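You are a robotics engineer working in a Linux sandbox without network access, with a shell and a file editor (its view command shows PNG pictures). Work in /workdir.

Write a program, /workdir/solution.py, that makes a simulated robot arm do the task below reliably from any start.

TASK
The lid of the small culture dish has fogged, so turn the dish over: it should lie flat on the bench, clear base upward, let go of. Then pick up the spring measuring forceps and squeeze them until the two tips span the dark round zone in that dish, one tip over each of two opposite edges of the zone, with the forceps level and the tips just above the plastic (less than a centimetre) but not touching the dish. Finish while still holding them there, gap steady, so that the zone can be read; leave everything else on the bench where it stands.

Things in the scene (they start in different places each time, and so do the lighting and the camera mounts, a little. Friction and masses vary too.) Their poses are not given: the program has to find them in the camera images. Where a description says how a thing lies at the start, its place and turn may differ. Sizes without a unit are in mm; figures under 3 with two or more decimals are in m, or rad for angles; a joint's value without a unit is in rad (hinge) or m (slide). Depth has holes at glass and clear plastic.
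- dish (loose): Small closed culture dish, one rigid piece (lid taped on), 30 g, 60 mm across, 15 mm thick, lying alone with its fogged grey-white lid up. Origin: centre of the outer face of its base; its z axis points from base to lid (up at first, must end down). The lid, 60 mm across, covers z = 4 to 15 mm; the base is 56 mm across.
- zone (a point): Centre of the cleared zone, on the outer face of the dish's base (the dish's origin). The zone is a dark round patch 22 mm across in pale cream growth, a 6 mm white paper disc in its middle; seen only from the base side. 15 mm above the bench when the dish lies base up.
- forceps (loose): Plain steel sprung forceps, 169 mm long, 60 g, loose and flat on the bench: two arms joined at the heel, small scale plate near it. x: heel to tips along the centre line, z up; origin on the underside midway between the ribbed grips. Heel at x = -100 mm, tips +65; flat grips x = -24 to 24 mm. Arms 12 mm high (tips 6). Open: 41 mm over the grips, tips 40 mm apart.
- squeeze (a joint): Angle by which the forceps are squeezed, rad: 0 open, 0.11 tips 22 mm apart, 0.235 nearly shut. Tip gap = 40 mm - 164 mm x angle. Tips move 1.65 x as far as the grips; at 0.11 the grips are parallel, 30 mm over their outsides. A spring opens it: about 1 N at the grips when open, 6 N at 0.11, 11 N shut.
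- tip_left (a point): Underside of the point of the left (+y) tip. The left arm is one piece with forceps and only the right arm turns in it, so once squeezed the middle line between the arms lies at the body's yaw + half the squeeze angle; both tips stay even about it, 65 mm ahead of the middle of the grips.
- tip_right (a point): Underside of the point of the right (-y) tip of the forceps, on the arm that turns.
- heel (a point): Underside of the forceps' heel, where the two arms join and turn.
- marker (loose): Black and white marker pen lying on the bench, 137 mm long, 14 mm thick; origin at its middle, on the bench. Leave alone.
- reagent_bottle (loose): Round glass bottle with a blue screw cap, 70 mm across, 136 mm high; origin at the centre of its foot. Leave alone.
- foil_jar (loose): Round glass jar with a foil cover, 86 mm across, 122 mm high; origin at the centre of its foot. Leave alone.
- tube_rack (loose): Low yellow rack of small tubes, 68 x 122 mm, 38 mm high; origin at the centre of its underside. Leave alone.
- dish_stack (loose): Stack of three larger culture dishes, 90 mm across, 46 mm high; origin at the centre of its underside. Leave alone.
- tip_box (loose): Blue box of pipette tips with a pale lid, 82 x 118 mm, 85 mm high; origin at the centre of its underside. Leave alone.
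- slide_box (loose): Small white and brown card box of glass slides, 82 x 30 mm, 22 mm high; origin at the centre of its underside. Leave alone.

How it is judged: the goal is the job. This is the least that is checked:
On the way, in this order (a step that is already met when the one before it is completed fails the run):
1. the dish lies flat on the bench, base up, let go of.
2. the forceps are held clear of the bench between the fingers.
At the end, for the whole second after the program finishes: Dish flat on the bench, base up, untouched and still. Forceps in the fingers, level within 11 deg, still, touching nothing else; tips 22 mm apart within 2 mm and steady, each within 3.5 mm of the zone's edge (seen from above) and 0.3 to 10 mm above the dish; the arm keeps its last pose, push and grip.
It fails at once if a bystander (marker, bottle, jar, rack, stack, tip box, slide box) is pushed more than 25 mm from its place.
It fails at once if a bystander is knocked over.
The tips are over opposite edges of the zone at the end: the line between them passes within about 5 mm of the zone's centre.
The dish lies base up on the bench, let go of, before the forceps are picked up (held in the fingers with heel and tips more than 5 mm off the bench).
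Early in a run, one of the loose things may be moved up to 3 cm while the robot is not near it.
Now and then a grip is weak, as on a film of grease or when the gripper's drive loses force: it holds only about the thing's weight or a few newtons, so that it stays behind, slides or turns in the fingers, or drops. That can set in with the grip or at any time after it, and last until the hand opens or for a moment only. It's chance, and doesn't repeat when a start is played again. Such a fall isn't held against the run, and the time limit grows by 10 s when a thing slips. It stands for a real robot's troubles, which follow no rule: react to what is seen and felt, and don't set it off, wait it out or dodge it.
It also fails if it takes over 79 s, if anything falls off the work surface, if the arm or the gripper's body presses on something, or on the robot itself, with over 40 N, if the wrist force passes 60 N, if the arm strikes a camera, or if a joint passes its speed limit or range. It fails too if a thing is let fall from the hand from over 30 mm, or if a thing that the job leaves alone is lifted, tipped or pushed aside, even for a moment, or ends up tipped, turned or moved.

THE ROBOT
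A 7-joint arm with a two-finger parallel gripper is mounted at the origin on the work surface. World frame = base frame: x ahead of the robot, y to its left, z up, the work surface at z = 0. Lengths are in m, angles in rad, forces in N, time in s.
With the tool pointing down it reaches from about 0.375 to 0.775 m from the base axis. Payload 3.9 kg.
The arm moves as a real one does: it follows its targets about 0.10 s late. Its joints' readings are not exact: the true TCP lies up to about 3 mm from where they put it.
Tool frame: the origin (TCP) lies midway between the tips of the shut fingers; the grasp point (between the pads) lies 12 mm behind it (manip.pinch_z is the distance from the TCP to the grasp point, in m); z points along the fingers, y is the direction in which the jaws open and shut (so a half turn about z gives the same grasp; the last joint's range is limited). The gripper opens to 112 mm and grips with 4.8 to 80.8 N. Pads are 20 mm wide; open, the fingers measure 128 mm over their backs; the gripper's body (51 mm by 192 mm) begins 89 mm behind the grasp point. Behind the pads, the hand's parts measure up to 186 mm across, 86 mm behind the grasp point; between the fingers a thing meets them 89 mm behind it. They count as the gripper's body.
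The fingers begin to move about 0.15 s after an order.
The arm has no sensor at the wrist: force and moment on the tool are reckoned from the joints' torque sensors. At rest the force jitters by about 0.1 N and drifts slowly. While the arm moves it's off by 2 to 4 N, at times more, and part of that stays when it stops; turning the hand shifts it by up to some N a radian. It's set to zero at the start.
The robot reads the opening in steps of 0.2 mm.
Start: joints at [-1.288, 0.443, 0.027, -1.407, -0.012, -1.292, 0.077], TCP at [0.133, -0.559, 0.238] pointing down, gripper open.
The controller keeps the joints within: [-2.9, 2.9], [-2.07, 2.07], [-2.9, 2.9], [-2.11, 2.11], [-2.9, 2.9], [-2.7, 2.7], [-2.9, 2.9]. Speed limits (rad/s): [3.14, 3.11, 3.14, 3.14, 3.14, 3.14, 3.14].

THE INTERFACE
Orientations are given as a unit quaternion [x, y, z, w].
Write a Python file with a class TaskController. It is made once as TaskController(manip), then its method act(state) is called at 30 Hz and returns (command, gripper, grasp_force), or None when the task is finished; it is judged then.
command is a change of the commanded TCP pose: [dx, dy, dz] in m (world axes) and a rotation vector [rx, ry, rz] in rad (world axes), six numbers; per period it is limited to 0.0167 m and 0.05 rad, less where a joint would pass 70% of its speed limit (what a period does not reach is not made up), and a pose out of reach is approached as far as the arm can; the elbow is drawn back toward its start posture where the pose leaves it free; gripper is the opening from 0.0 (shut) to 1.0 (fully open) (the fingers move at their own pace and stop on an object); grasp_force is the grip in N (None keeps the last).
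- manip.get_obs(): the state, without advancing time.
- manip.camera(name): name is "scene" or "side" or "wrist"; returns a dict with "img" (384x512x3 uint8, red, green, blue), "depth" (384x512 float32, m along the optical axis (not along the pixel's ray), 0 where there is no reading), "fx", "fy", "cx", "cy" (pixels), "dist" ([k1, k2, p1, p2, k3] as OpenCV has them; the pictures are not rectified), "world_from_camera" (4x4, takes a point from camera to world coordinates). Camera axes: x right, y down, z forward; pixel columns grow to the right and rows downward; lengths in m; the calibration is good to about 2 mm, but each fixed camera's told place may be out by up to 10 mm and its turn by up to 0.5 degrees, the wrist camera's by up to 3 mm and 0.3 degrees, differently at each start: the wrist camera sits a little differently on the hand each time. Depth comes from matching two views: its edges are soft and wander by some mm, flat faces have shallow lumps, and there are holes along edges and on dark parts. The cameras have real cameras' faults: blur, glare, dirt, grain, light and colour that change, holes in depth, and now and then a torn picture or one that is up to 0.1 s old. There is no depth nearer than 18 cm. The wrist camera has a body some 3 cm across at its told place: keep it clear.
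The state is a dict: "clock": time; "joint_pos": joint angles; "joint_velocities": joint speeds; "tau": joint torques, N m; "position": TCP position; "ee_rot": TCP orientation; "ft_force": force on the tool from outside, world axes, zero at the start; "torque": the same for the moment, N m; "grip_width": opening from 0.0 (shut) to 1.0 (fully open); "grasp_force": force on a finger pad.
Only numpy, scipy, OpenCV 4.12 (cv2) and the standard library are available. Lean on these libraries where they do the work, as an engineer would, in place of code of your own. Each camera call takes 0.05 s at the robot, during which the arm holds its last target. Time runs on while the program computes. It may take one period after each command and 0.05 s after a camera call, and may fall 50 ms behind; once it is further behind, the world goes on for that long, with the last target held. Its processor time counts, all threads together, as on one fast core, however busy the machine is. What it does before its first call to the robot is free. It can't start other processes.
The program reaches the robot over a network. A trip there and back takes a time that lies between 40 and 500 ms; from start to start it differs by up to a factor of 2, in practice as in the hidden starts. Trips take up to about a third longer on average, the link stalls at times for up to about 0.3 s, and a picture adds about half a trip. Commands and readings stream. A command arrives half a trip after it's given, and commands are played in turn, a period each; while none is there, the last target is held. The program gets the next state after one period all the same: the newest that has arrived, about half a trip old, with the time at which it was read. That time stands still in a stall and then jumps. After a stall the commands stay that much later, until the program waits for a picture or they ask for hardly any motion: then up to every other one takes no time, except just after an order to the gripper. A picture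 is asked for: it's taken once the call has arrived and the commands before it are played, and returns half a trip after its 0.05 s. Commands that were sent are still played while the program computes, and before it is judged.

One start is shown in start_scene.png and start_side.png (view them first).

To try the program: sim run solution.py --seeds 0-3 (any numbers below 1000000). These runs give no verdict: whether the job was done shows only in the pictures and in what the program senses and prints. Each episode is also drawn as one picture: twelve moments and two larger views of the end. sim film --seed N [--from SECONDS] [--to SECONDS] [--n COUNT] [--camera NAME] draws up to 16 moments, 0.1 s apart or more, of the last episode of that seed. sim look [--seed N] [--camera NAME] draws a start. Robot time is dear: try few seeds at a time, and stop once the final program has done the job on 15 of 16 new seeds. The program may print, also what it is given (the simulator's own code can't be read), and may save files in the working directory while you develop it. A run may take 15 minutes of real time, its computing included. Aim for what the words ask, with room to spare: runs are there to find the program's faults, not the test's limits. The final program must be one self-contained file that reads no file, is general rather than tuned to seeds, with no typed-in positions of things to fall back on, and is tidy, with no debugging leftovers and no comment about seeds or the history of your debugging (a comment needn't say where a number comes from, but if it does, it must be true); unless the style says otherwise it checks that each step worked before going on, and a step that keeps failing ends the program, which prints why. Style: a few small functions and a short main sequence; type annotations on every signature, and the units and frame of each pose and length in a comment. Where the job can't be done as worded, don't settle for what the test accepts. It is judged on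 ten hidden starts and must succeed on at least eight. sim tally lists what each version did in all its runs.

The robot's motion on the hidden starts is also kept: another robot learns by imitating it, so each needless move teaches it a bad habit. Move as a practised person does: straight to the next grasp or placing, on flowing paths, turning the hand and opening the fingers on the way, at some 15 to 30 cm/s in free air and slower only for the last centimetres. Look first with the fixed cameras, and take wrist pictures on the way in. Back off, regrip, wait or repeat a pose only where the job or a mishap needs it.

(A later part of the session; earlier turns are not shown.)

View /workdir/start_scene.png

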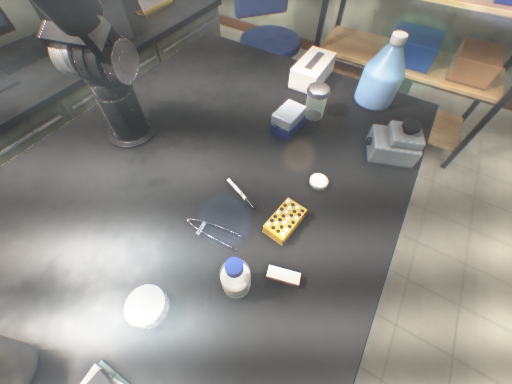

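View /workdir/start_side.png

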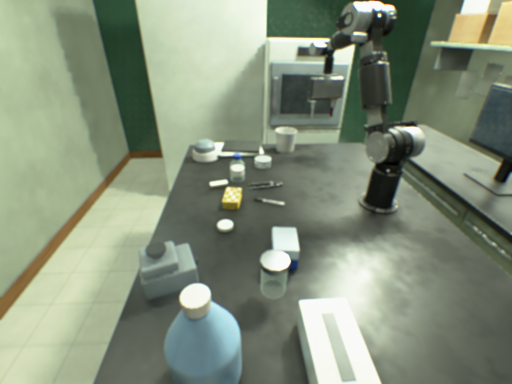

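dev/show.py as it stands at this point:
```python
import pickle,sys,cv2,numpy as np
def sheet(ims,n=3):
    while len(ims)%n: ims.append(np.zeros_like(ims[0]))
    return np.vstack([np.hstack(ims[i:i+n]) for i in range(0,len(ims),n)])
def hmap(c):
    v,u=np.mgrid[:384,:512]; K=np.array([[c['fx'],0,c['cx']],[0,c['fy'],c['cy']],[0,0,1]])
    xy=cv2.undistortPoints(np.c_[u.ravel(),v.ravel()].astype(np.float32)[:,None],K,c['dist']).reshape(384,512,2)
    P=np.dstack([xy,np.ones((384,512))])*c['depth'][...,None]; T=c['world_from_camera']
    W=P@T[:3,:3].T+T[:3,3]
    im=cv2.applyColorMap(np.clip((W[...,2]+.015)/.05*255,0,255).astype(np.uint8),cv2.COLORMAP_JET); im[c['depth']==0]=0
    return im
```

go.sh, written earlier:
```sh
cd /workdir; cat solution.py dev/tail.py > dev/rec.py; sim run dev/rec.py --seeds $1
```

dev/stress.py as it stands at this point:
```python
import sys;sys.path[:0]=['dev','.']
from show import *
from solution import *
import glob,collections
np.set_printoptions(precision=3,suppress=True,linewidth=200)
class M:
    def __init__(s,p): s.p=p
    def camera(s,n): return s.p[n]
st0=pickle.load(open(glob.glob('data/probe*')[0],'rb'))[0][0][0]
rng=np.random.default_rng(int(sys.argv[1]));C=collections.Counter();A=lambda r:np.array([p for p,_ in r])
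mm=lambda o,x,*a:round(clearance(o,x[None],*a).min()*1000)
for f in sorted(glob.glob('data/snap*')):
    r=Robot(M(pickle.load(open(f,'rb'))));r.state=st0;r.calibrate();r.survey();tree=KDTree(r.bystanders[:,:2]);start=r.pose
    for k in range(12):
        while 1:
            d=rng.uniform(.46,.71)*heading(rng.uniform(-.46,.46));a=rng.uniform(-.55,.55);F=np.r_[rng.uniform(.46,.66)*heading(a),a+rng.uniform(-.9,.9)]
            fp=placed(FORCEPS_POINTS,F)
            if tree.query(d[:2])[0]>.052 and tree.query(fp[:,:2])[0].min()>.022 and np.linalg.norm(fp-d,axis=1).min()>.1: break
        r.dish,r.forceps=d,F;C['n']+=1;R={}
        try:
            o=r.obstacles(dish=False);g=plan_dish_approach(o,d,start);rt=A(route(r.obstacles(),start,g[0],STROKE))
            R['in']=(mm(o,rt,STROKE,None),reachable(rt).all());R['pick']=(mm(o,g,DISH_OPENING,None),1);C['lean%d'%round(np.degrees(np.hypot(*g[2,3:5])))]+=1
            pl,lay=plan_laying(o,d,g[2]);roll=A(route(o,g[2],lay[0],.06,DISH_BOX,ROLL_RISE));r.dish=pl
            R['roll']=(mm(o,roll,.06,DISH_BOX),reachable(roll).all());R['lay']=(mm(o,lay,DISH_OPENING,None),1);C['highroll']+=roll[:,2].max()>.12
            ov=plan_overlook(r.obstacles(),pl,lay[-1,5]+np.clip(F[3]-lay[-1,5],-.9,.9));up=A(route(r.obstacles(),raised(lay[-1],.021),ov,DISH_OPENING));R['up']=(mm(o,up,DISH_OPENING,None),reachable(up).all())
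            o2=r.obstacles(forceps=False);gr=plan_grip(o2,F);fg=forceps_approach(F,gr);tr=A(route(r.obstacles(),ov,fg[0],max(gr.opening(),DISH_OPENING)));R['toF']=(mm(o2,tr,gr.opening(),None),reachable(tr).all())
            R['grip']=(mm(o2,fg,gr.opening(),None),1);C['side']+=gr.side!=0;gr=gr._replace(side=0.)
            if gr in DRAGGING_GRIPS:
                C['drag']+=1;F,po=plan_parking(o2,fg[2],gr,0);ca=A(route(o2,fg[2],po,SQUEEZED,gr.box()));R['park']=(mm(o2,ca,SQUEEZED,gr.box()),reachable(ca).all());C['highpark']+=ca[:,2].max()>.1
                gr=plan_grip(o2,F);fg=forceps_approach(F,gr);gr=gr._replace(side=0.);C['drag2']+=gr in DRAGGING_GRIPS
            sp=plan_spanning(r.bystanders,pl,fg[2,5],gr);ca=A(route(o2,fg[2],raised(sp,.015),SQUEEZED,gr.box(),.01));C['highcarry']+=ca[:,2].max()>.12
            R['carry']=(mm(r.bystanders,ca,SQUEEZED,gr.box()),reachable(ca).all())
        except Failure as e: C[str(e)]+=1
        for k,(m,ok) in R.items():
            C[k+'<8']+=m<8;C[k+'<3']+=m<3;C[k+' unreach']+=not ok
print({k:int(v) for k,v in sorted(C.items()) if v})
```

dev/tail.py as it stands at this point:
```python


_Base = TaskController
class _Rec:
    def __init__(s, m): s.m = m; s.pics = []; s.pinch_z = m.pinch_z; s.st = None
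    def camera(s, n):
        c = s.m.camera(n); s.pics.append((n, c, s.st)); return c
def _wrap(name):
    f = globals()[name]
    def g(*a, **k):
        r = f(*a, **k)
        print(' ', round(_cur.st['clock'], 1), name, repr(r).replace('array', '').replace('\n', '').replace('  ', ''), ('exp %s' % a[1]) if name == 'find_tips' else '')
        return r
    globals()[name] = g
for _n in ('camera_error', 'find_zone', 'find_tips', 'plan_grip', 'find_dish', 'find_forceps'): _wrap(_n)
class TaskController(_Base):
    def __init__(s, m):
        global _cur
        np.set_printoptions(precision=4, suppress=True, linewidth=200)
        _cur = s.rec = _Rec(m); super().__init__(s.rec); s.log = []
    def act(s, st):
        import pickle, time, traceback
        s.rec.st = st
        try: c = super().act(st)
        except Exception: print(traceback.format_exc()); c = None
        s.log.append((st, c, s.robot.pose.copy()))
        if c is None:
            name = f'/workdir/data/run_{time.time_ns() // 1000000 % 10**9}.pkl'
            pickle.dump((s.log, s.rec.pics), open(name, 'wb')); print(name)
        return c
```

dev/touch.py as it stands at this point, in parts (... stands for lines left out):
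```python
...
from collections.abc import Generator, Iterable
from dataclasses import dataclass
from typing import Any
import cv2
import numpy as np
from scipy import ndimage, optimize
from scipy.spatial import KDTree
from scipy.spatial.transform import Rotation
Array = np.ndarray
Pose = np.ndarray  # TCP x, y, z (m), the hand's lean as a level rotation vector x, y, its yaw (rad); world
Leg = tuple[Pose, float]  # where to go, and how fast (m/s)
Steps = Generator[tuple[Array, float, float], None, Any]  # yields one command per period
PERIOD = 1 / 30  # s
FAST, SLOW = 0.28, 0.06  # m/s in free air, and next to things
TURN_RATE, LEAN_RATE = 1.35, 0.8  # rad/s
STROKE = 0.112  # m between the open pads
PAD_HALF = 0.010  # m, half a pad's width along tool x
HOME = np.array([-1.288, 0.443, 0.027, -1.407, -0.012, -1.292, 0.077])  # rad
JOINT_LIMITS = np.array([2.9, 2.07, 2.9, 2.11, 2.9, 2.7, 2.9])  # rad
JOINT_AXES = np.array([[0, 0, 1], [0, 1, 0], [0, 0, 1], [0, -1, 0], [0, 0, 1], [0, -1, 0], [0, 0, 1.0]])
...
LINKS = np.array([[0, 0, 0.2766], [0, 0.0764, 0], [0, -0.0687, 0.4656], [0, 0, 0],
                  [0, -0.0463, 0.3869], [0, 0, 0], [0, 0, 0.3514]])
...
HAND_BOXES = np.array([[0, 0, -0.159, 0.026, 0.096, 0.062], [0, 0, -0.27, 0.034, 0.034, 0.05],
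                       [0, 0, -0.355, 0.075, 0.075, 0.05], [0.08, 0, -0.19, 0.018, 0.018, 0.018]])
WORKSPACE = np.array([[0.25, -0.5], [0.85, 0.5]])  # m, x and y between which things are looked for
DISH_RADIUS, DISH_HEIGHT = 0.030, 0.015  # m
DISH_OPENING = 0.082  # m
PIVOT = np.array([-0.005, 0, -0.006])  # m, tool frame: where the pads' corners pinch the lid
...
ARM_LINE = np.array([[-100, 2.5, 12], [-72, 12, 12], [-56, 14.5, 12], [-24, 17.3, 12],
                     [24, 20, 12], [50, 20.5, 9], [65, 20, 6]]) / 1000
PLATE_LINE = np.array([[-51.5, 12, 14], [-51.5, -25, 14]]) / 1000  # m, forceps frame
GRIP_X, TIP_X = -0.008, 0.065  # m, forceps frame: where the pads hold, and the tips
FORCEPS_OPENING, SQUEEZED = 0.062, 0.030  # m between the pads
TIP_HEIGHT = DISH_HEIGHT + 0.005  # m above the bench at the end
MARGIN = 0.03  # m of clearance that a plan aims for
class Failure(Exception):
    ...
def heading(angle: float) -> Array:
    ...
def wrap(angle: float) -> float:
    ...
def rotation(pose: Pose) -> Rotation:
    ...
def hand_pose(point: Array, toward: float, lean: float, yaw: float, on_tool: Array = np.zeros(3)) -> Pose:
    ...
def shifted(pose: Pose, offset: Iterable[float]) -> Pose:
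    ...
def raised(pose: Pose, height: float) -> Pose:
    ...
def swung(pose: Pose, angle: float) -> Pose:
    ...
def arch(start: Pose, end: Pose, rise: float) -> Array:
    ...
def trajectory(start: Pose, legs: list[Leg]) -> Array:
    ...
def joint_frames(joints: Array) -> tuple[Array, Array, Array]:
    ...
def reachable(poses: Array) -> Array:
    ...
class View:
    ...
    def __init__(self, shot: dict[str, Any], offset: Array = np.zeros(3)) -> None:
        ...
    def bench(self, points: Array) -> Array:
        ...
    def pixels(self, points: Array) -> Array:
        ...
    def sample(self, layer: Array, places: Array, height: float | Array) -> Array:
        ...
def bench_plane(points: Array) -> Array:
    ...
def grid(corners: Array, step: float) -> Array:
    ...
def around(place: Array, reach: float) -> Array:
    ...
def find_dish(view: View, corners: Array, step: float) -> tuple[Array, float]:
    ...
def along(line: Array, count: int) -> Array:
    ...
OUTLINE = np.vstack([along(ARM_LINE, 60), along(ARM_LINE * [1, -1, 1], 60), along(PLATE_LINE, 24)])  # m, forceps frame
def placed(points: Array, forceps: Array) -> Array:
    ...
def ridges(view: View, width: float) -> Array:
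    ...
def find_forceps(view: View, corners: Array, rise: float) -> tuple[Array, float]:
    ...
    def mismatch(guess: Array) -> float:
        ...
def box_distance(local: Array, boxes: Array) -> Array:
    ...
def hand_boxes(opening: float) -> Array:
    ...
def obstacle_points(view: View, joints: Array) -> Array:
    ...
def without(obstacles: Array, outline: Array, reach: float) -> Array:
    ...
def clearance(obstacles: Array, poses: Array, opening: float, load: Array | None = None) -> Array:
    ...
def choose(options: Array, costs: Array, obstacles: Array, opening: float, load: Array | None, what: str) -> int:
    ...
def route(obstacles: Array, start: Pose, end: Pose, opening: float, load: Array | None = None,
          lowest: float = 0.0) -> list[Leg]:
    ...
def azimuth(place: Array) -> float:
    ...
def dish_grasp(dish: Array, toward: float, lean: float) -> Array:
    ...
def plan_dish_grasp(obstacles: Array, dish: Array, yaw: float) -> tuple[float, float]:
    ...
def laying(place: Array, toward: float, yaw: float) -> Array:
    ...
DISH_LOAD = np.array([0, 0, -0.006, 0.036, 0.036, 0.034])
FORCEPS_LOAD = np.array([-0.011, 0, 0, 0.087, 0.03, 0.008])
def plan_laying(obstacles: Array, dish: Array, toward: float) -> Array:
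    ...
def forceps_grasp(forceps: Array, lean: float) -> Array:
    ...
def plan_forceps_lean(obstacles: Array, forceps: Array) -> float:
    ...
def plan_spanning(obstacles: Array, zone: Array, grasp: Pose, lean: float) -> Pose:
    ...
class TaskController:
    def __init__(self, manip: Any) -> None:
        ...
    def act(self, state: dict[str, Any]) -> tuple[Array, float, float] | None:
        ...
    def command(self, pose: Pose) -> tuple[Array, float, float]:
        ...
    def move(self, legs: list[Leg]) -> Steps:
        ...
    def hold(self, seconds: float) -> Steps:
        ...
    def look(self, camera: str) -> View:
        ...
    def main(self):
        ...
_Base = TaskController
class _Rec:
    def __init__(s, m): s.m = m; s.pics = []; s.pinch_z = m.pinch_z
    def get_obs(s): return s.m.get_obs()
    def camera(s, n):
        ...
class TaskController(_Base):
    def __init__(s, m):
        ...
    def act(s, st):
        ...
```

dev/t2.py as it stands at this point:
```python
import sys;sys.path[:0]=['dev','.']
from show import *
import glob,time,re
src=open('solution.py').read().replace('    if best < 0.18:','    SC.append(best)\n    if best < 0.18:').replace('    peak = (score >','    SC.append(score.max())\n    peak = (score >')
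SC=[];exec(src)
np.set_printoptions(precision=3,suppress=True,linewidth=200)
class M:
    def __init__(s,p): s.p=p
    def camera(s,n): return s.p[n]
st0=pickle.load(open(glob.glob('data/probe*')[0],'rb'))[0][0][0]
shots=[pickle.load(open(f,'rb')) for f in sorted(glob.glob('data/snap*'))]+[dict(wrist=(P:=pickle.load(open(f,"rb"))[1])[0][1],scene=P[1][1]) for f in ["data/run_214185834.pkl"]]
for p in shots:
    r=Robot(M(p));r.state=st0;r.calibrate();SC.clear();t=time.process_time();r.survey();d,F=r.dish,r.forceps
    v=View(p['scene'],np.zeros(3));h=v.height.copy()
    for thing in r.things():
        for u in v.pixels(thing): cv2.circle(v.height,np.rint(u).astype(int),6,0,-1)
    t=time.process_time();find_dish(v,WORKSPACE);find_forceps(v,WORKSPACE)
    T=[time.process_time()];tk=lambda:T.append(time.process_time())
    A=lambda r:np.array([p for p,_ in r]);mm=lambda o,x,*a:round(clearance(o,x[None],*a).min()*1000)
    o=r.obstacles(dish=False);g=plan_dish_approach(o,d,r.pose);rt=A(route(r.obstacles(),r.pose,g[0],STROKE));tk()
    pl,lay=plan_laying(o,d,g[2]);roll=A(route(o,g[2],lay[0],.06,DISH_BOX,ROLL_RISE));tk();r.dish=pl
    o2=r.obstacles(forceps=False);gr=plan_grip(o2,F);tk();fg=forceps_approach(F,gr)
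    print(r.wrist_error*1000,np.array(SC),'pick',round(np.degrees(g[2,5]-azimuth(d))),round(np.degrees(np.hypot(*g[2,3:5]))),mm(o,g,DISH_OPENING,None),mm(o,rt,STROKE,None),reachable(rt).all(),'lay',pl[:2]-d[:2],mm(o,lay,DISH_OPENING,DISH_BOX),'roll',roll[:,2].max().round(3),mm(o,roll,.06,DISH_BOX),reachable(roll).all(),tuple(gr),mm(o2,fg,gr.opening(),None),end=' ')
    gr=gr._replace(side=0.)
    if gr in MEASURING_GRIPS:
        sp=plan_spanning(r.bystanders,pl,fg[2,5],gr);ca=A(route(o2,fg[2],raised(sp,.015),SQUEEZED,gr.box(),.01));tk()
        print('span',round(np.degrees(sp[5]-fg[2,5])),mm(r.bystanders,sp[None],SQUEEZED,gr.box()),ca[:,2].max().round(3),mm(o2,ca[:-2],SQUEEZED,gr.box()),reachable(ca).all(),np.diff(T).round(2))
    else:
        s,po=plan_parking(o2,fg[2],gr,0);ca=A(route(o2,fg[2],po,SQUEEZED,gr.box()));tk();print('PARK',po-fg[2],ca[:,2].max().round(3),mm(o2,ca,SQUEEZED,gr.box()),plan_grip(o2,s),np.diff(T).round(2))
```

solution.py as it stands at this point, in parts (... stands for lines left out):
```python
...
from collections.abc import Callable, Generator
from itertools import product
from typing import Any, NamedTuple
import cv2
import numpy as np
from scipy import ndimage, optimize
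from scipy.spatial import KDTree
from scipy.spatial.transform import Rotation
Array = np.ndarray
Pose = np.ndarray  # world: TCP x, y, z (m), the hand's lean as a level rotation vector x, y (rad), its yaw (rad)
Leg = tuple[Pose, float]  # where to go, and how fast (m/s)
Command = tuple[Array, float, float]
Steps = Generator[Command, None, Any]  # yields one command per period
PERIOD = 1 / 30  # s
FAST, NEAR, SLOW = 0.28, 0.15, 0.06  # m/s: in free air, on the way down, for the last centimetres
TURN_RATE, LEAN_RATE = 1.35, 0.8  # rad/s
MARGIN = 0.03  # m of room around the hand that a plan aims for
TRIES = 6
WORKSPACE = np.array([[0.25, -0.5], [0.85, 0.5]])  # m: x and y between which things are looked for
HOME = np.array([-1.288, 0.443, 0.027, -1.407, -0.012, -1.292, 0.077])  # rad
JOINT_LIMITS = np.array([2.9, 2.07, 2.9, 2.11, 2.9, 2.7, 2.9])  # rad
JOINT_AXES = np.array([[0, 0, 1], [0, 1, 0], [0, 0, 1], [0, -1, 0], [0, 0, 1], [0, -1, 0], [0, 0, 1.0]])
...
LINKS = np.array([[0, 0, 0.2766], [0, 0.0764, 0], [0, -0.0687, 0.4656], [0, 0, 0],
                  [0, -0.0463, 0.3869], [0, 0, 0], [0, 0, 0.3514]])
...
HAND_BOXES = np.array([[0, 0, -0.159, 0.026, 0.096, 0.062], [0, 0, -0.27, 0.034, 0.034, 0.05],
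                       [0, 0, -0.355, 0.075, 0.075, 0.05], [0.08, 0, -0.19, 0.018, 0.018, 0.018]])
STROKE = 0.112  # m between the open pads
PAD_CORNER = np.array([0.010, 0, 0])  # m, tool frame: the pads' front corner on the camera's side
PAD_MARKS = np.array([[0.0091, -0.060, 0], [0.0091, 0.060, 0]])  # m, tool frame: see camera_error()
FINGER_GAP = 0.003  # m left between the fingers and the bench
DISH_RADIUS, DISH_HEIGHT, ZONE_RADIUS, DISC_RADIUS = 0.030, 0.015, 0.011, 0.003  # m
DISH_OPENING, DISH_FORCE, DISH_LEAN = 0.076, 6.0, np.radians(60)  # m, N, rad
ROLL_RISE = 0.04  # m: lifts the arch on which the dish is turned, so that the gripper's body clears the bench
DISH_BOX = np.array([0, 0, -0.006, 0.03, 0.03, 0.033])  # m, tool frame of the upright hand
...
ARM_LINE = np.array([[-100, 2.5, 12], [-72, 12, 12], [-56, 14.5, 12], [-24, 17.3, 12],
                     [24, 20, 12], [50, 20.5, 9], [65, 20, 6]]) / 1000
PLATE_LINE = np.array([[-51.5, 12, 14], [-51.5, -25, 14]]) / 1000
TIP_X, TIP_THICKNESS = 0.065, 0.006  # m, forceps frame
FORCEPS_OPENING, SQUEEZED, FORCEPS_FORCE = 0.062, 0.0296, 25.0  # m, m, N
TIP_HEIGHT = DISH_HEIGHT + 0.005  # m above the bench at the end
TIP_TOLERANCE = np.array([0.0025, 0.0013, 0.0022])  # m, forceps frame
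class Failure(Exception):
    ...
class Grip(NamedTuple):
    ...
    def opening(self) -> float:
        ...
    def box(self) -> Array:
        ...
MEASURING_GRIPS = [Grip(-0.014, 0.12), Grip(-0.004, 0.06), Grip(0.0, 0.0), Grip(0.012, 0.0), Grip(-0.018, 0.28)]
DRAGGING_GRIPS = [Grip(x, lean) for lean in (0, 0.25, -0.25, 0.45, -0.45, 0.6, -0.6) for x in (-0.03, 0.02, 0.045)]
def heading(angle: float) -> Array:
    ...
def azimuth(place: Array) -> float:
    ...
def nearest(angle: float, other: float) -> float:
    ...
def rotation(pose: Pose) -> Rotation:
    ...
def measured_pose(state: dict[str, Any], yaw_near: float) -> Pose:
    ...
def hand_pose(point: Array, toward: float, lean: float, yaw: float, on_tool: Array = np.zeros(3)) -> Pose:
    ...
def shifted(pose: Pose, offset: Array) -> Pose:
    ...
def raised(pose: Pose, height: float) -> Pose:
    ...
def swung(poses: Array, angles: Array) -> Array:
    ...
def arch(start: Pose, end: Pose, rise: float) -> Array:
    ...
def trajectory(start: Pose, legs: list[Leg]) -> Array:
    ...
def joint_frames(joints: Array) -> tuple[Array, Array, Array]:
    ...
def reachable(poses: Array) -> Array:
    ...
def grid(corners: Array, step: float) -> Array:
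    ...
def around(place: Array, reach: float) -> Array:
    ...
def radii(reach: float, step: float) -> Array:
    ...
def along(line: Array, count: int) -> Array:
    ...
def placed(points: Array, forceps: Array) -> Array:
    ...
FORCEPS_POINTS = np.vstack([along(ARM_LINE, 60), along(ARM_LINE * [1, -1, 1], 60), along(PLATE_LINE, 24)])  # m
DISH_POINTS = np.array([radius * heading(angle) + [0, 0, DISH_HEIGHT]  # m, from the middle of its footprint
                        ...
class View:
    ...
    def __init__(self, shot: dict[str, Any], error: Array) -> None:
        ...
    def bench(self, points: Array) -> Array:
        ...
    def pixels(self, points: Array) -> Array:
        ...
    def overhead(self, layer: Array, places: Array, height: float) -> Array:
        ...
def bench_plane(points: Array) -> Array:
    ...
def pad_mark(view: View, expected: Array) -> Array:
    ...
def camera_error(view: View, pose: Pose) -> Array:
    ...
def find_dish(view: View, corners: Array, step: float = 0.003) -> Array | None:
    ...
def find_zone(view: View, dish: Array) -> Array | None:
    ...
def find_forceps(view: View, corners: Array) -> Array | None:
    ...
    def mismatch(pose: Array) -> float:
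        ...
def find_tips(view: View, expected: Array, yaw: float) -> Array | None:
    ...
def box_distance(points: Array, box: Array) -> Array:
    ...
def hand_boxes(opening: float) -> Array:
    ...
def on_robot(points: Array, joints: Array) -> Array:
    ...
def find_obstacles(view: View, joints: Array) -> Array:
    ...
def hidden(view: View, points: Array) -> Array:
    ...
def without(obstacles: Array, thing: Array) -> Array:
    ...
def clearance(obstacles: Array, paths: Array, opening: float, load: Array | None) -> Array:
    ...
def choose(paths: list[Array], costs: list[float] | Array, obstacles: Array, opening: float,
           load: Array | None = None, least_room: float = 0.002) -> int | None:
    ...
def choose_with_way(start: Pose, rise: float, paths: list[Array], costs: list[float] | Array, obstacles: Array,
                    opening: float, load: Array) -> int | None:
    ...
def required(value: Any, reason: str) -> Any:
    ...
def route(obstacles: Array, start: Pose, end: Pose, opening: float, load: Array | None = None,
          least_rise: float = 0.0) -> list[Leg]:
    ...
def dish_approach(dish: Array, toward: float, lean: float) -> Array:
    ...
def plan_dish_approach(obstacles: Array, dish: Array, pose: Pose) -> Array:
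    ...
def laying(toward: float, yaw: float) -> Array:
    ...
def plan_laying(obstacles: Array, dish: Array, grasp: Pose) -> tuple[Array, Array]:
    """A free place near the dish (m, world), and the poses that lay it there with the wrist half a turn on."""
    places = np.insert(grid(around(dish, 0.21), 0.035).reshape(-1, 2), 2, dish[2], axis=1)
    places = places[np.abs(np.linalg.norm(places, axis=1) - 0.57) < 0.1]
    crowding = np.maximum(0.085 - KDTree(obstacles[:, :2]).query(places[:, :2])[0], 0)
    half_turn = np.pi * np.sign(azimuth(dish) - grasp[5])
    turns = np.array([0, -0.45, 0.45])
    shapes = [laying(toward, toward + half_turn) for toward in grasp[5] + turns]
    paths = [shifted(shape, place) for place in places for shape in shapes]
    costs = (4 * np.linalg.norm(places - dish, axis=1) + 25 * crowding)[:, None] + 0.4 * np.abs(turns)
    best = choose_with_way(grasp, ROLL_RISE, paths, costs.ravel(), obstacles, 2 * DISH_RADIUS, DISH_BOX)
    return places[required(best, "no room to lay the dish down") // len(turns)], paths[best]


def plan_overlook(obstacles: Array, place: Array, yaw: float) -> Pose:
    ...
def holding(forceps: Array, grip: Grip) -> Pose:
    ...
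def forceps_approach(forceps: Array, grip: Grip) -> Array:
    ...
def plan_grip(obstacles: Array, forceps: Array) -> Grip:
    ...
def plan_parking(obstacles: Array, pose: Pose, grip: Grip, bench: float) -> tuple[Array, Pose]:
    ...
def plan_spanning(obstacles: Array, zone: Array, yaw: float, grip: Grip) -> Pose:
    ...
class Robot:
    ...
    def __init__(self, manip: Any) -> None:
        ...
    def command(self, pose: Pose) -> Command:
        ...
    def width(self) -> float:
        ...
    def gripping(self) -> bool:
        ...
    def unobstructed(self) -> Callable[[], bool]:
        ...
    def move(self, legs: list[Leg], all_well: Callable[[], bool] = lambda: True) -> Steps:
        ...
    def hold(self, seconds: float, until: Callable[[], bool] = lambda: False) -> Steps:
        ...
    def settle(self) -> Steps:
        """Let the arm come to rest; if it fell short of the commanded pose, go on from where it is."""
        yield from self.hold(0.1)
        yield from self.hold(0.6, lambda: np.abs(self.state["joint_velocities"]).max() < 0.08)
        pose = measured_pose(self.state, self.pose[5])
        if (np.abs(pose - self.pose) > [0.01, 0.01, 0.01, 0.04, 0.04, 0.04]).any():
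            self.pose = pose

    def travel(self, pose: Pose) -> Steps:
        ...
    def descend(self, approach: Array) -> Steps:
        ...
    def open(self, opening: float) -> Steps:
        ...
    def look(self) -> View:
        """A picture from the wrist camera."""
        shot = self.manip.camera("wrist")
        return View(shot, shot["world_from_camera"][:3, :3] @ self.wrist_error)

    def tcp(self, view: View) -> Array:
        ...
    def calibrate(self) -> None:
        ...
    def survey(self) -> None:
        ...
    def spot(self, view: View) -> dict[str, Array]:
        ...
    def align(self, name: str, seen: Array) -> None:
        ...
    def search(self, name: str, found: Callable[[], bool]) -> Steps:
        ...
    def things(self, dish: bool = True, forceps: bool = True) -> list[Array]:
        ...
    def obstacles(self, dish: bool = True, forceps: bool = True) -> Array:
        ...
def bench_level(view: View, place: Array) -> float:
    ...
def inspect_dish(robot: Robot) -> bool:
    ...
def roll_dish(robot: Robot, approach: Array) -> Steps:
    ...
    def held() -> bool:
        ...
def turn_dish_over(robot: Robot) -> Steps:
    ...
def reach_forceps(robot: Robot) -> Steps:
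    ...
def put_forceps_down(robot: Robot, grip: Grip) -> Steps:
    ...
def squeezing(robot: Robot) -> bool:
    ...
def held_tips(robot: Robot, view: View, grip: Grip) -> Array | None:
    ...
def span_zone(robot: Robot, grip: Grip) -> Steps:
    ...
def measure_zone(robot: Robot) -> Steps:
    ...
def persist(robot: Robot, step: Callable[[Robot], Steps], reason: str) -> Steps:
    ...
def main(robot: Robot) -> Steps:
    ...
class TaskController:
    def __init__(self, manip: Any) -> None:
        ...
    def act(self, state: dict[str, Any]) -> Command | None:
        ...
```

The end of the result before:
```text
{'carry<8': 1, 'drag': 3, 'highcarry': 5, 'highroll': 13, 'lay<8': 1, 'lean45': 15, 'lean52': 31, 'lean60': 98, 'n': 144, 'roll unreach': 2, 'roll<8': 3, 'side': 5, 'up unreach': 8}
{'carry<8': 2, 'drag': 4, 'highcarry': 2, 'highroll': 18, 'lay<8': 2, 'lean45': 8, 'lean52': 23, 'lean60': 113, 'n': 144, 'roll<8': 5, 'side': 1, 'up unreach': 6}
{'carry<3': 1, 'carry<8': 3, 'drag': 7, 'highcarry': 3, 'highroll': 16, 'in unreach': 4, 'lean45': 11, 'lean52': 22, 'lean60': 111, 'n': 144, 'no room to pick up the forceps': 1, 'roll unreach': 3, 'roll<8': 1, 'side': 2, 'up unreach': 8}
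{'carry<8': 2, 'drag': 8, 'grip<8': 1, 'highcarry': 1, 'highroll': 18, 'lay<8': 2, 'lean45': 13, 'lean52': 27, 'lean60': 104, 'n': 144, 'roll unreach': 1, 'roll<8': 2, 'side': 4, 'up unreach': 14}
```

```bash
cd /workdir; python3 - <<'E'
import sys;sys.path[:0]=['dev','.']
from show import *
from solution import *
import glob
np.set_printoptions(precision=1,suppress=True,linewidth=200)
for f in sorted(glob.glob('data/run_2145*')):
    log,pics=pickle.load(open(f,'rb'))
    for n,c,o in pics:
        if n=='wrist':
            k=[i for i,l in enumerate(log) if l[0] is o][0]
            if k+1<len(log):
              for s in(o,log[k+1][0]): print('%.2f'%s['clock'],(measured_pose(s,log[k-1][2][5])-log[k-1][2])*1000,'%.3f'%np.abs(s['joint_velocities']).max(),end=' | ')
              print()
E
sed -i 's/^            o2=r.obstacles(forceps=False);gr=plan_grip(o2,F);fg/            if not R["up"][1]: print(pl,np.linalg.norm(pl),lay[-1,3:],ov,reachable(up)*1)\n&/' dev/stress.py;  python3 dev/stress.py 1
```

```text
0.00 [ -252.3  -310.5   211.3   -76.5    91.5 -2044.2] 0.001 | 0.48 [ -252.3  -310.5   211.3   -76.5    91.5 -2044.2] 0.001 | 
3.18 [-0.3  0.3  1.6  0.8  1.9 -0.5] 0.067 | 3.82 [-0.5 -0.6  0.7 -2.1  0.   1. ] 0.005 | 
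10.91 [-2.2 -0.5 -1.3 -1.6  5.8  0.1] 0.071 | 11.37 [ 0.4  0.5  0.5  1.5 -1.   1.8] 0.015 | 
13.90 [ 2.3 -1.3  4.1  6.4 -7.5 -2.9] 0.067 | 14.43 [ 0.5 -0.6  0.8 -0.  -2.4  0.7] 0.017 | 
20.17 [-0.2  2.   2.1 -0.4 -0.8  4.1] 0.049 | 20.44 [ 0.2 -0.   1.2  0.6 -1.7  0.6] 0.010 | 
24.93 [ 0.3 -0.9  2.8 -1.  -0.6 -0. ] 0.061 | 25.12 [ 1.  -0.2  1.6 -0.2 -2.   1.8] 0.011 | 
0.00 [ -390.1  -541.9   214.2     1.3     0.3 -1430.5] 0.001 | 0.50 [ -390.   -541.9   214.2     1.4     0.2 -1430.4] 0.000 | 
4.67 [-2.2 -1.7 -0.5 -2.7  5.   3.2] 0.074 | 5.39 [ 0.1 -0.3  0.7 -1.3 -0.8 -0.1] 0.002 | 
13.03 [ 1.2 -0.7  2.4 -3.1 -7.2  1.7] 0.061 | 13.61 [ 0.1 -1.2  0.6  1.5 -0.9 -1.7] 0.010 | 
15.53 [ 0.7  0.7 -0.6  0.5 -0.4  0.6] 0.078 | 16.02 [-0.3 -0.2  0.6  0.4  0.2 -0.2] 0.005 | 
22.95 [ 2.1  3.   3.2 -0.4 -1.9  5.6] 0.057 | 23.34 [ 0.8 -0.1  2.2 -0.2 -3.5  0.7] 0.006 | 
26.38 [ 1.2 -0.5  3.2  0.2 -3.1  1.2] 0.065 | 26.55 [ 0.6 -0.7  1.1  0.  -2.2 -0.2] 0.006 | 
0.00 [ -358.2  -722.3   213.9     1.4     0.3 -1716.7] 0.001 | 0.50 [ -358.2  -722.3   214.      1.4     0.3 -1716.7] 0.001 | 
4.75 [-0.4 -0.  -1.2  2.5  0.8 -1.6] 0.096 | 5.52 [-0.  -0.3  0.5  1.3  0.2 -0.1] 0.001 | 
12.92 [-0.1  0.5  2.2  6.9 -4.5 -2. ] 0.065 | 13.56 [-0.  -0.3  0.6 -0.8 -0.9 -0.2] 0.002 | 
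15.77 [-0.3  0.9  0.1 -3.5  0.5 -1.6] 0.072 | 16.24 [ 0.2  0.2  0.1 -0.8 -0.1  1.8] 0.005 | 
21.95 [ 2.4  1.6  3.9  1.4 -4.2  2.8] 0.050 | 22.29 [ 1.  -0.4  2.9 -1.2 -4.3  0.2] 0.007 | 
26.47 [ 1.3  1.   3.4  2.7 -4.1 -1.7] 0.080 | 26.74 [ 0.3 -1.3  1.2 -1.  -2.1 -0. ] 0.017 | 
[0.52  0.007 0.   ] 0.5205370507101631 [-0.943 -0.455  2.021] [0.52  0.007 0.08  0.    0.    1.121] [1 1 1 0 0 0 0 0 0 1 1 1 1 1 1 1 1 1 1]
[ 0.491 -0.157  0.   ] 0.5154266400818422 [ 0.673 -0.802 -2.443] [ 0.491 -0.157  0.08   0.     0.    -1.543] [1 1 1 0 0 0 0 1 1 1 1 1 1 1 1 1 1 1 1]
[ 0.467 -0.16   0.   ] 0.4937609156249209 [-1.047 -0.     1.571] [ 0.467 -0.16   0.08   0.     0.     0.671] [1 1 1 1 1 0 0 0 0 0 1 1 1 1 1 1 1 1 1]
[0.521 0.142 0.   ] 0.540368882910416 [-0.73  -0.751  2.37 ] [0.521 0.142 0.08  0.    0.    1.47 ] [0 0 0 0 0 0 0 0 1 1 1 1 1 1 1 1 1 1 1]
[0.525 0.144 0.   ] 0.5438807367827361 [-0.73  -0.751  2.37 ] [0.525 0.144 0.08  0.    0.    1.47 ] [1 1 0 0 0 0 0 0 1 1 1 1 1 1 1 1 1 1 1]
[0.496 0.144 0.   ] 0.5164209540182243 [-0.802 -0.673  2.269] [0.496 0.144 0.08  0.    0.    1.369] [1 1 1 1 0 0 0 0 0 1 1 1 1 1 1 1 1 1 1]
[ 0.509 -0.182  0.   ] 0.5403703173671396 [-1.031 -0.182  1.745] [ 0.509 -0.182  0.08   0.     0.     0.845] [1 1 0 0 0 0 0 0 1 1 1 1 1 1 1 1 1 1 1]
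[0.524 0.165 0.   ] 0.549284656208993 [ 0.984 -0.358 -1.92 ] [ 0.524  0.165  0.08   0.     0.    -1.02 ] [1 1 1 0 0 1 1 1 1 1 1 1 1 1 1 1 1 1 1]
[ 0.434 -0.191  0.   ] 0.4743206416120927 [-1.031  0.182  1.396] [ 0.434 -0.191  0.08   0.     0.     1.004] [1 1 1 1 1 1 0 0 0 0 0 1 1 1 1 1 1 1 1]
[ 0.462 -0.112  0.   ] 0.47526314030013345 [-1.047 -0.     1.571] [ 0.462 -0.112  0.08   0.     0.     0.671] [1 1 1 1 1 1 0 0 0 0 0 1 1 1 1 1 1 1 1]
[ 0.496 -0.159  0.   ] 0.5206798555838607 [-1.042 -0.106  1.672] [ 0.496 -0.159  0.08   0.     0.     0.772] [1 1 1 1 1 1 0 1 1 1 1 1 1 1 1 1 1 1 1]
[ 0.434 -0.18   0.   ] 0.4700136508464228 [-1.031  0.182  1.396] [ 0.434 -0.18   0.08   0.     0.     0.496] [1 1 1 1 1 1 0 0 0 0 0 1 1 1 1 1 1 1 1]
[ 0.52  -0.007  0.   ] 0.5197987562654995 [-0.955 -0.43   1.993] [ 0.52  -0.007  0.08   0.     0.     1.093] [1 1 1 0 0 0 0 0 0 1 1 1 1 1 1 1 1 1 1]
[ 0.506 -0.067  0.   ] 0.5100655453116699 [-1.015 -0.257  1.819] [ 0.506 -0.067  0.08   0.     0.     1.339] [1 1 1 1 1 0 0 0 0 1 1 1 1 1 1 1 1 1 1]
{'carry<8': 2, 'drag': 8, 'grip<8': 1, 'highcarry': 1, 'highroll': 18, 'lay<8': 2, 'lean45': 13, 'lean52': 27, 'lean60': 104, 'n': 144, 'roll unreach': 1, 'roll<8': 2, 'side': 4, 'up unreach': 14}
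```

```bash
cd /workdir; python3 - <<'E'
s=open('/workdir/solution.py').read()
def rep(a,b):
    global s
    assert s.count(a)==1,(s.count(a),a); s=s.replace(a,b)
rep('''        """Let the arm come to rest; if it fell short of the commanded pose, go on from where it is."""
''','''        """Let the arm come to rest."""
''')
rep('''        pose = measured_pose(self.state, self.pose[5])
        if (np.abs(pose - self.pose) > [0.01, 0.01, 0.01, 0.04, 0.04, 0.04]).any():
            self.pose = pose
''','')
rep('''        """A picture from the wrist camera."""
        shot = self.manip.camera("wrist")
''','''        """A picture from the wrist camera; an arm that rests short of the commanded pose goes on from there."""
        shot = self.manip.camera("wrist")
        self.state = self.manip.get_obs()
        pose, at_rest = measured_pose(self.state, self.pose[5]), np.abs(self.state["joint_velocities"]).max() < 0.02
        if at_rest and (np.abs(pose - self.pose) > [0.005] * 3 + [0.02] * 3).any():
            self.pose = pose
''')
rep('''    shapes = [laying(toward, toward + half_turn) for toward in grasp[5] + turns]
''','''    shapes = [laying(toward, toward + half_turn) for toward in grasp[5] + turns]
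    shapes = [np.vstack([shape, raised(shape[-1], 0.055) * [1, 1, 1, 0.8, 0.8, 1]]) for shape in shapes]  # and away
''')
rep('// len(turns)], paths[best]','// len(turns)], paths[best][:-1]')
rep('''    crowding = np.maximum(0.085 - KDTree(obstacles[:, :2]).query(places[:, :2])[0], 0)
''','''    crowding = np.maximum(0.085 - KDTree(obstacles[:, :2]).query(places[:, :2])[0], 0)
    crowding += 0.3 * np.maximum(0.53 - np.linalg.norm(places, axis=1), 0)  # the forceps need room toward the base
''')
open('/workdir/solution.py','w').write(s)
s=open('/workdir/dev/tail.py').read()
rep("    def camera(s, n):","    def get_obs(s): return s.m.get_obs()\n    def camera(s, n):")
rep("'find_dish', 'find_forceps'","")
open('/workdir/dev/tail.py','w').write(s)
E
sed -i 's/    def camera(s,n): return s.p\[n\]/&\n    def get_obs(s): return st0/' dev/stress.py dev/t2.py; python3 dev/stress.py 1 | tail -1; sh dev/go.sh 20-27 | tee dev/b1.txt
```

```text
{'carry<8': 2, 'drag': 8, 'grip<8': 1, 'highcarry': 1, 'highroll': 18, 'lay<8': 3, 'lean45': 13, 'lean52': 27, 'lean60': 104, 'n': 144, 'roll<8': 2, 'side': 4, 'up unreach': 2, 'up<8': 1}
seed 20: ran (21.79 s, 0.89 s of it while the program computed)
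  peaks (forces smoothed over 0.04 s; joint_speed as a share of its limit): {'wrist_N': 2.59, 'joint_speed': 0.41}
  printed:
      0.0 camera_error ([0.0002, 0.0002, 0.0018]) 
      3.6 find_zone None 
      12.0 find_zone ([ 0.4679, -0.1816,0.]) 
      12.0 plan_grip Grip(x=-0.014, lean=0.12, side=0) 
      15.2 plan_grip Grip(x=-0.014, lean=0.12, side=0) 
      19.4 find_tips ([[ 0.462 , -0.1749,0.0359], [ 0.4776, -0.192 ,0.0359]]) exp [ 0.4703 -0.1825  0.0368]
      19.4 find_zone ([ 0.4679, -0.1821,0.]) 
      20.3 find_tips ([[ 0.4599, -0.1739,0.0208], [ 0.4757, -0.1897,0.0209]]) exp [ 0.4678 -0.1813  0.0211]
      20.3 find_zone ([ 0.4679, -0.1821,0.]) 
    The tips span the zone, 5.8 mm above the dish.
    /workdir/data/run_214772342.pkl
seed 21: ran (23.65 s, 0.91 s of it while the program computed)
  peaks (forces smoothed over 0.04 s; joint_speed as a share of its limit): {'wrist_N': 2.38, 'joint_speed': 0.42}
  printed:
      0.0 camera_error ([0.0001, 0.0012, 0.0013]) 
      4.8 find_zone None 
      13.4 find_zone ([0.5967, 0.1282, 0.]) 
      13.4 plan_grip Grip(x=-0.03, lean=0.25, side=0) 
      16.4 plan_grip Grip(x=-0.014, lean=0.12, side=0.012) 
      21.1 find_tips ([[0.6031, 0.1435, 0.0407], [0.5939, 0.1241, 0.0393]]) exp [0.5978 0.1293 0.0378]
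      21.1 find_zone ([0.5967, 0.1292, 0.]) 
      22.1 find_tips ([[0.6013, 0.1377, 0.0216], [0.5916, 0.1184, 0.0207]]) exp [0.5959 0.124  0.0181]
      22.1 find_zone ([0.5967, 0.1292, 0.]) 
    The tips span the zone, 6.1 mm above the dish.
    /workdir/data/run_214772263.pkl
seed 22: ran (22.54 s, 0.78 s of it while the program computed)
  peaks (forces smoothed over 0.04 s; joint_speed as a share of its limit): {'wrist_N': 2.85, 'joint_speed': 0.41}
  printed:
      0.0 camera_error ([-0., -0.0004, -0.0012]) 
      4.1 find_zone None 
      12.8 find_zone ([ 0.5442, -0.0403,0.]) 
      12.8 plan_grip Grip(x=-0.014, lean=0.12, side=0) 
      15.3 plan_grip Grip(x=-0.014, lean=0.12, side=-0.012) 
      19.8 find_tips ([[ 0.5402, -0.0399,0.0361], [ 0.5527, -0.0577,0.0364]]) exp [ 0.5458 -0.0421  0.0365]
      19.8 find_zone ([ 0.5447, -0.0393,0.]) 
      20.9 find_tips ([[ 0.5393, -0.0301,0.0216], [ 0.5509, -0.0479,0.0214]]) exp [ 0.5436 -0.0328  0.0207]
      20.9 find_zone ([ 0.5447, -0.0393,0.]) 
    The tips span the zone, 6.5 mm above the dish.
    /workdir/data/run_214772226.pkl
seed 23: ran (22.75 s, 0.92 s of it while the program computed)
  peaks (forces smoothed over 0.04 s; joint_speed as a share of its limit): {'wrist_N': 3.56, 'joint_speed': 0.38}
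  printed:
      0.0 camera_error ([-0.0001, -0.0009,0.0026]) 
      5.2 find_zone None 
      13.3 find_zone ([0.4666, 0.1717, 0.]) 
      13.3 plan_grip Grip(x=-0.014, lean=0.12, side=0) 
      15.9 plan_grip Grip(x=-0.014, lean=0.12, side=0) 
      20.2 find_tips ([[0.4737, 0.1802, 0.033 ], [0.4569, 0.1648, 0.0337]]) exp [0.4677 0.1709 0.0357]
      20.2 find_zone ([0.4676, 0.1722, 0.]) 
      21.2 find_tips ([[0.4761, 0.1789, 0.0215], [0.4594, 0.1637, 0.0214]]) exp [0.4698 0.1701 0.0228]
      21.2 find_zone ([0.4676, 0.1722, 0.]) 
    The tips span the zone, 6.5 mm above the dish.
    /workdir/data/run_214771768.pkl
seed 24: ran (21.61 s, 0.79 s of it while the program computed)
  peaks (forces smoothed over 0.04 s; joint_speed as a share of its limit): {'wrist_N': 12.16, 'joint_speed': 0.48}
  printed:
      0.0 camera_error ([0.0027, 0.0032, 0.0009]) 
      3.9 find_zone None 
      12.4 find_zone ([ 0.5942, -0.1289,0.]) 
      12.4 plan_grip Grip(x=-0.014, lean=0.12, side=0) 
      15.1 plan_grip Grip(x=-0.014, lean=0.12, side=0) 
      19.0 find_tips ([[ 0.5988, -0.1195,0.0387], [ 0.5874, -0.1392,0.0381]]) exp [ 0.5953 -0.1297  0.0382]
      19.0 find_zone ([ 0.5947, -0.1274,0.]) 
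      20.0 find_tips ([[ 0.6002, -0.1181,0.021 ], [ 0.5892, -0.1377,0.0206]]) exp [ 0.5966 -0.128   0.02  ]
      20.0 find_zone ([ 0.5947, -0.1269,0.]) 
    The tips span the zone, 5.8 mm above the dish.
    /workdir/data/run_214787519.pkl
seed 25: ran (23.67 s, 0.89 s of it while the program computed)
  peaks (forces smoothed over 0.04 s; joint_speed as a share of its limit): {'wrist_N': 2.6, 'joint_speed': 0.39}
  printed:
      0.0 camera_error ([ 0.0025, -0.0005,0.0002]) 
      5.2 find_zone None 
      13.9 find_zone ([0.5297, 0.2663, 0.]) 
      13.9 plan_grip Grip(x=-0.014, lean=0.12, side=0) 
      16.8 plan_grip Grip(x=-0.014, lean=0.12, side=0) 
      21.1 find_tips ([[0.523 , 0.2734, 0.0344], [0.5348, 0.2533, 0.0335]]) exp [0.5309 0.2652 0.0367]
      21.1 find_zone ([0.5292, 0.2668, 0.]) 
      22.1 find_tips ([[0.5229, 0.2761, 0.0213], [0.5347, 0.2563, 0.0209]]) exp [0.5306 0.2679 0.0228]
      22.1 find_zone ([0.5292, 0.2668, 0.]) 
    The tips span the zone, 6.1 mm above the dish.
    /workdir/data/run_214789905.pkl
seed 26: ran (23.52 s, 0.88 s of it while the program computed)
  peaks (forces smoothed over 0.04 s; joint_speed as a share of its limit): {'wrist_N': 6.84, 'joint_speed': 0.42}
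  printed:
      0.0 camera_error ([ 0.001 , -0.0021, -0.0002]) 
      5.1 find_zone None 
      14.1 find_zone ([0.5891, 0.2477, 0.]) 
      14.1 plan_grip Grip(x=-0.014, lean=0.12, side=0) 
      16.9 plan_grip Grip(x=-0.014, lean=0.12, side=0) 
      21.1 find_tips ([[0.5863, 0.2575, 0.0346], [0.5896, 0.235 , 0.0347]]) exp [0.5899 0.2475 0.0367]
      21.1 find_zone ([0.5891, 0.2472, 0.]) 
      22.0 find_tips ([[0.5873, 0.2573, 0.0201], [0.59, 0.2348, 0.0203]]) exp [0.5896 0.2473 0.0217]
      22.0 find_zone ([0.5891, 0.2472, 0.]) 
    The tips span the zone, 5.2 mm above the dish.
    /workdir/data/run_214789785.pkl
seed 27: ran (21.17 s, 0.78 s of it while the program computed)
  peaks (forces smoothed over 0.04 s; joint_speed as a share of its limit): {'wrist_N': 5.17, 'joint_speed': 0.56}
  printed:
      0.0 camera_error ([-0.0016,0.0011, -0.0004]) 
      4.0 find_zone None 
      12.5 find_zone ([ 0.537 , -0.0917,0.]) 
      12.5 plan_grip Grip(x=-0.004, lean=0.06, side=0) 
      14.9 plan_grip Grip(x=-0.004, lean=0.06, side=0) 
      18.6 find_tips ([[ 0.5377, -0.0795,0.0349], [ 0.528 , -0.1009,0.0352]]) exp [ 0.5378 -0.0908  0.0362]
      18.6 find_zone ([ 0.537 , -0.0902,0.]) 
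      19.6 find_tips ([[ 0.5398, -0.0801,0.0203], [ 0.5308, -0.1012,0.0203]]) exp [ 0.54   -0.0911  0.0207]
      19.6 find_zone ([ 0.537 , -0.0902,0.]) 
    The tips span the zone, 5.3 mm above the dish.
    /workdir/data/run_214789765.pkl
seed 20 drawn, picture: /workdir/pics/film_36_20.png
seed 21 drawn, picture: /workdir/pics/film_36_21.png
seed 22 drawn, picture: /workdir/pics/film_36_22.png
seed 23 drawn, picture: /workdir/pics/film_36_23.png
seed 24 drawn, picture: /workdir/pics/film_36_24.png
seed 25 drawn, picture: /workdir/pics/film_36_25.png
seed 26 drawn, picture: /workdir/pics/film_36_26.png
seed 27 drawn, picture: /workdir/pics/film_36_27.png
8 run
```

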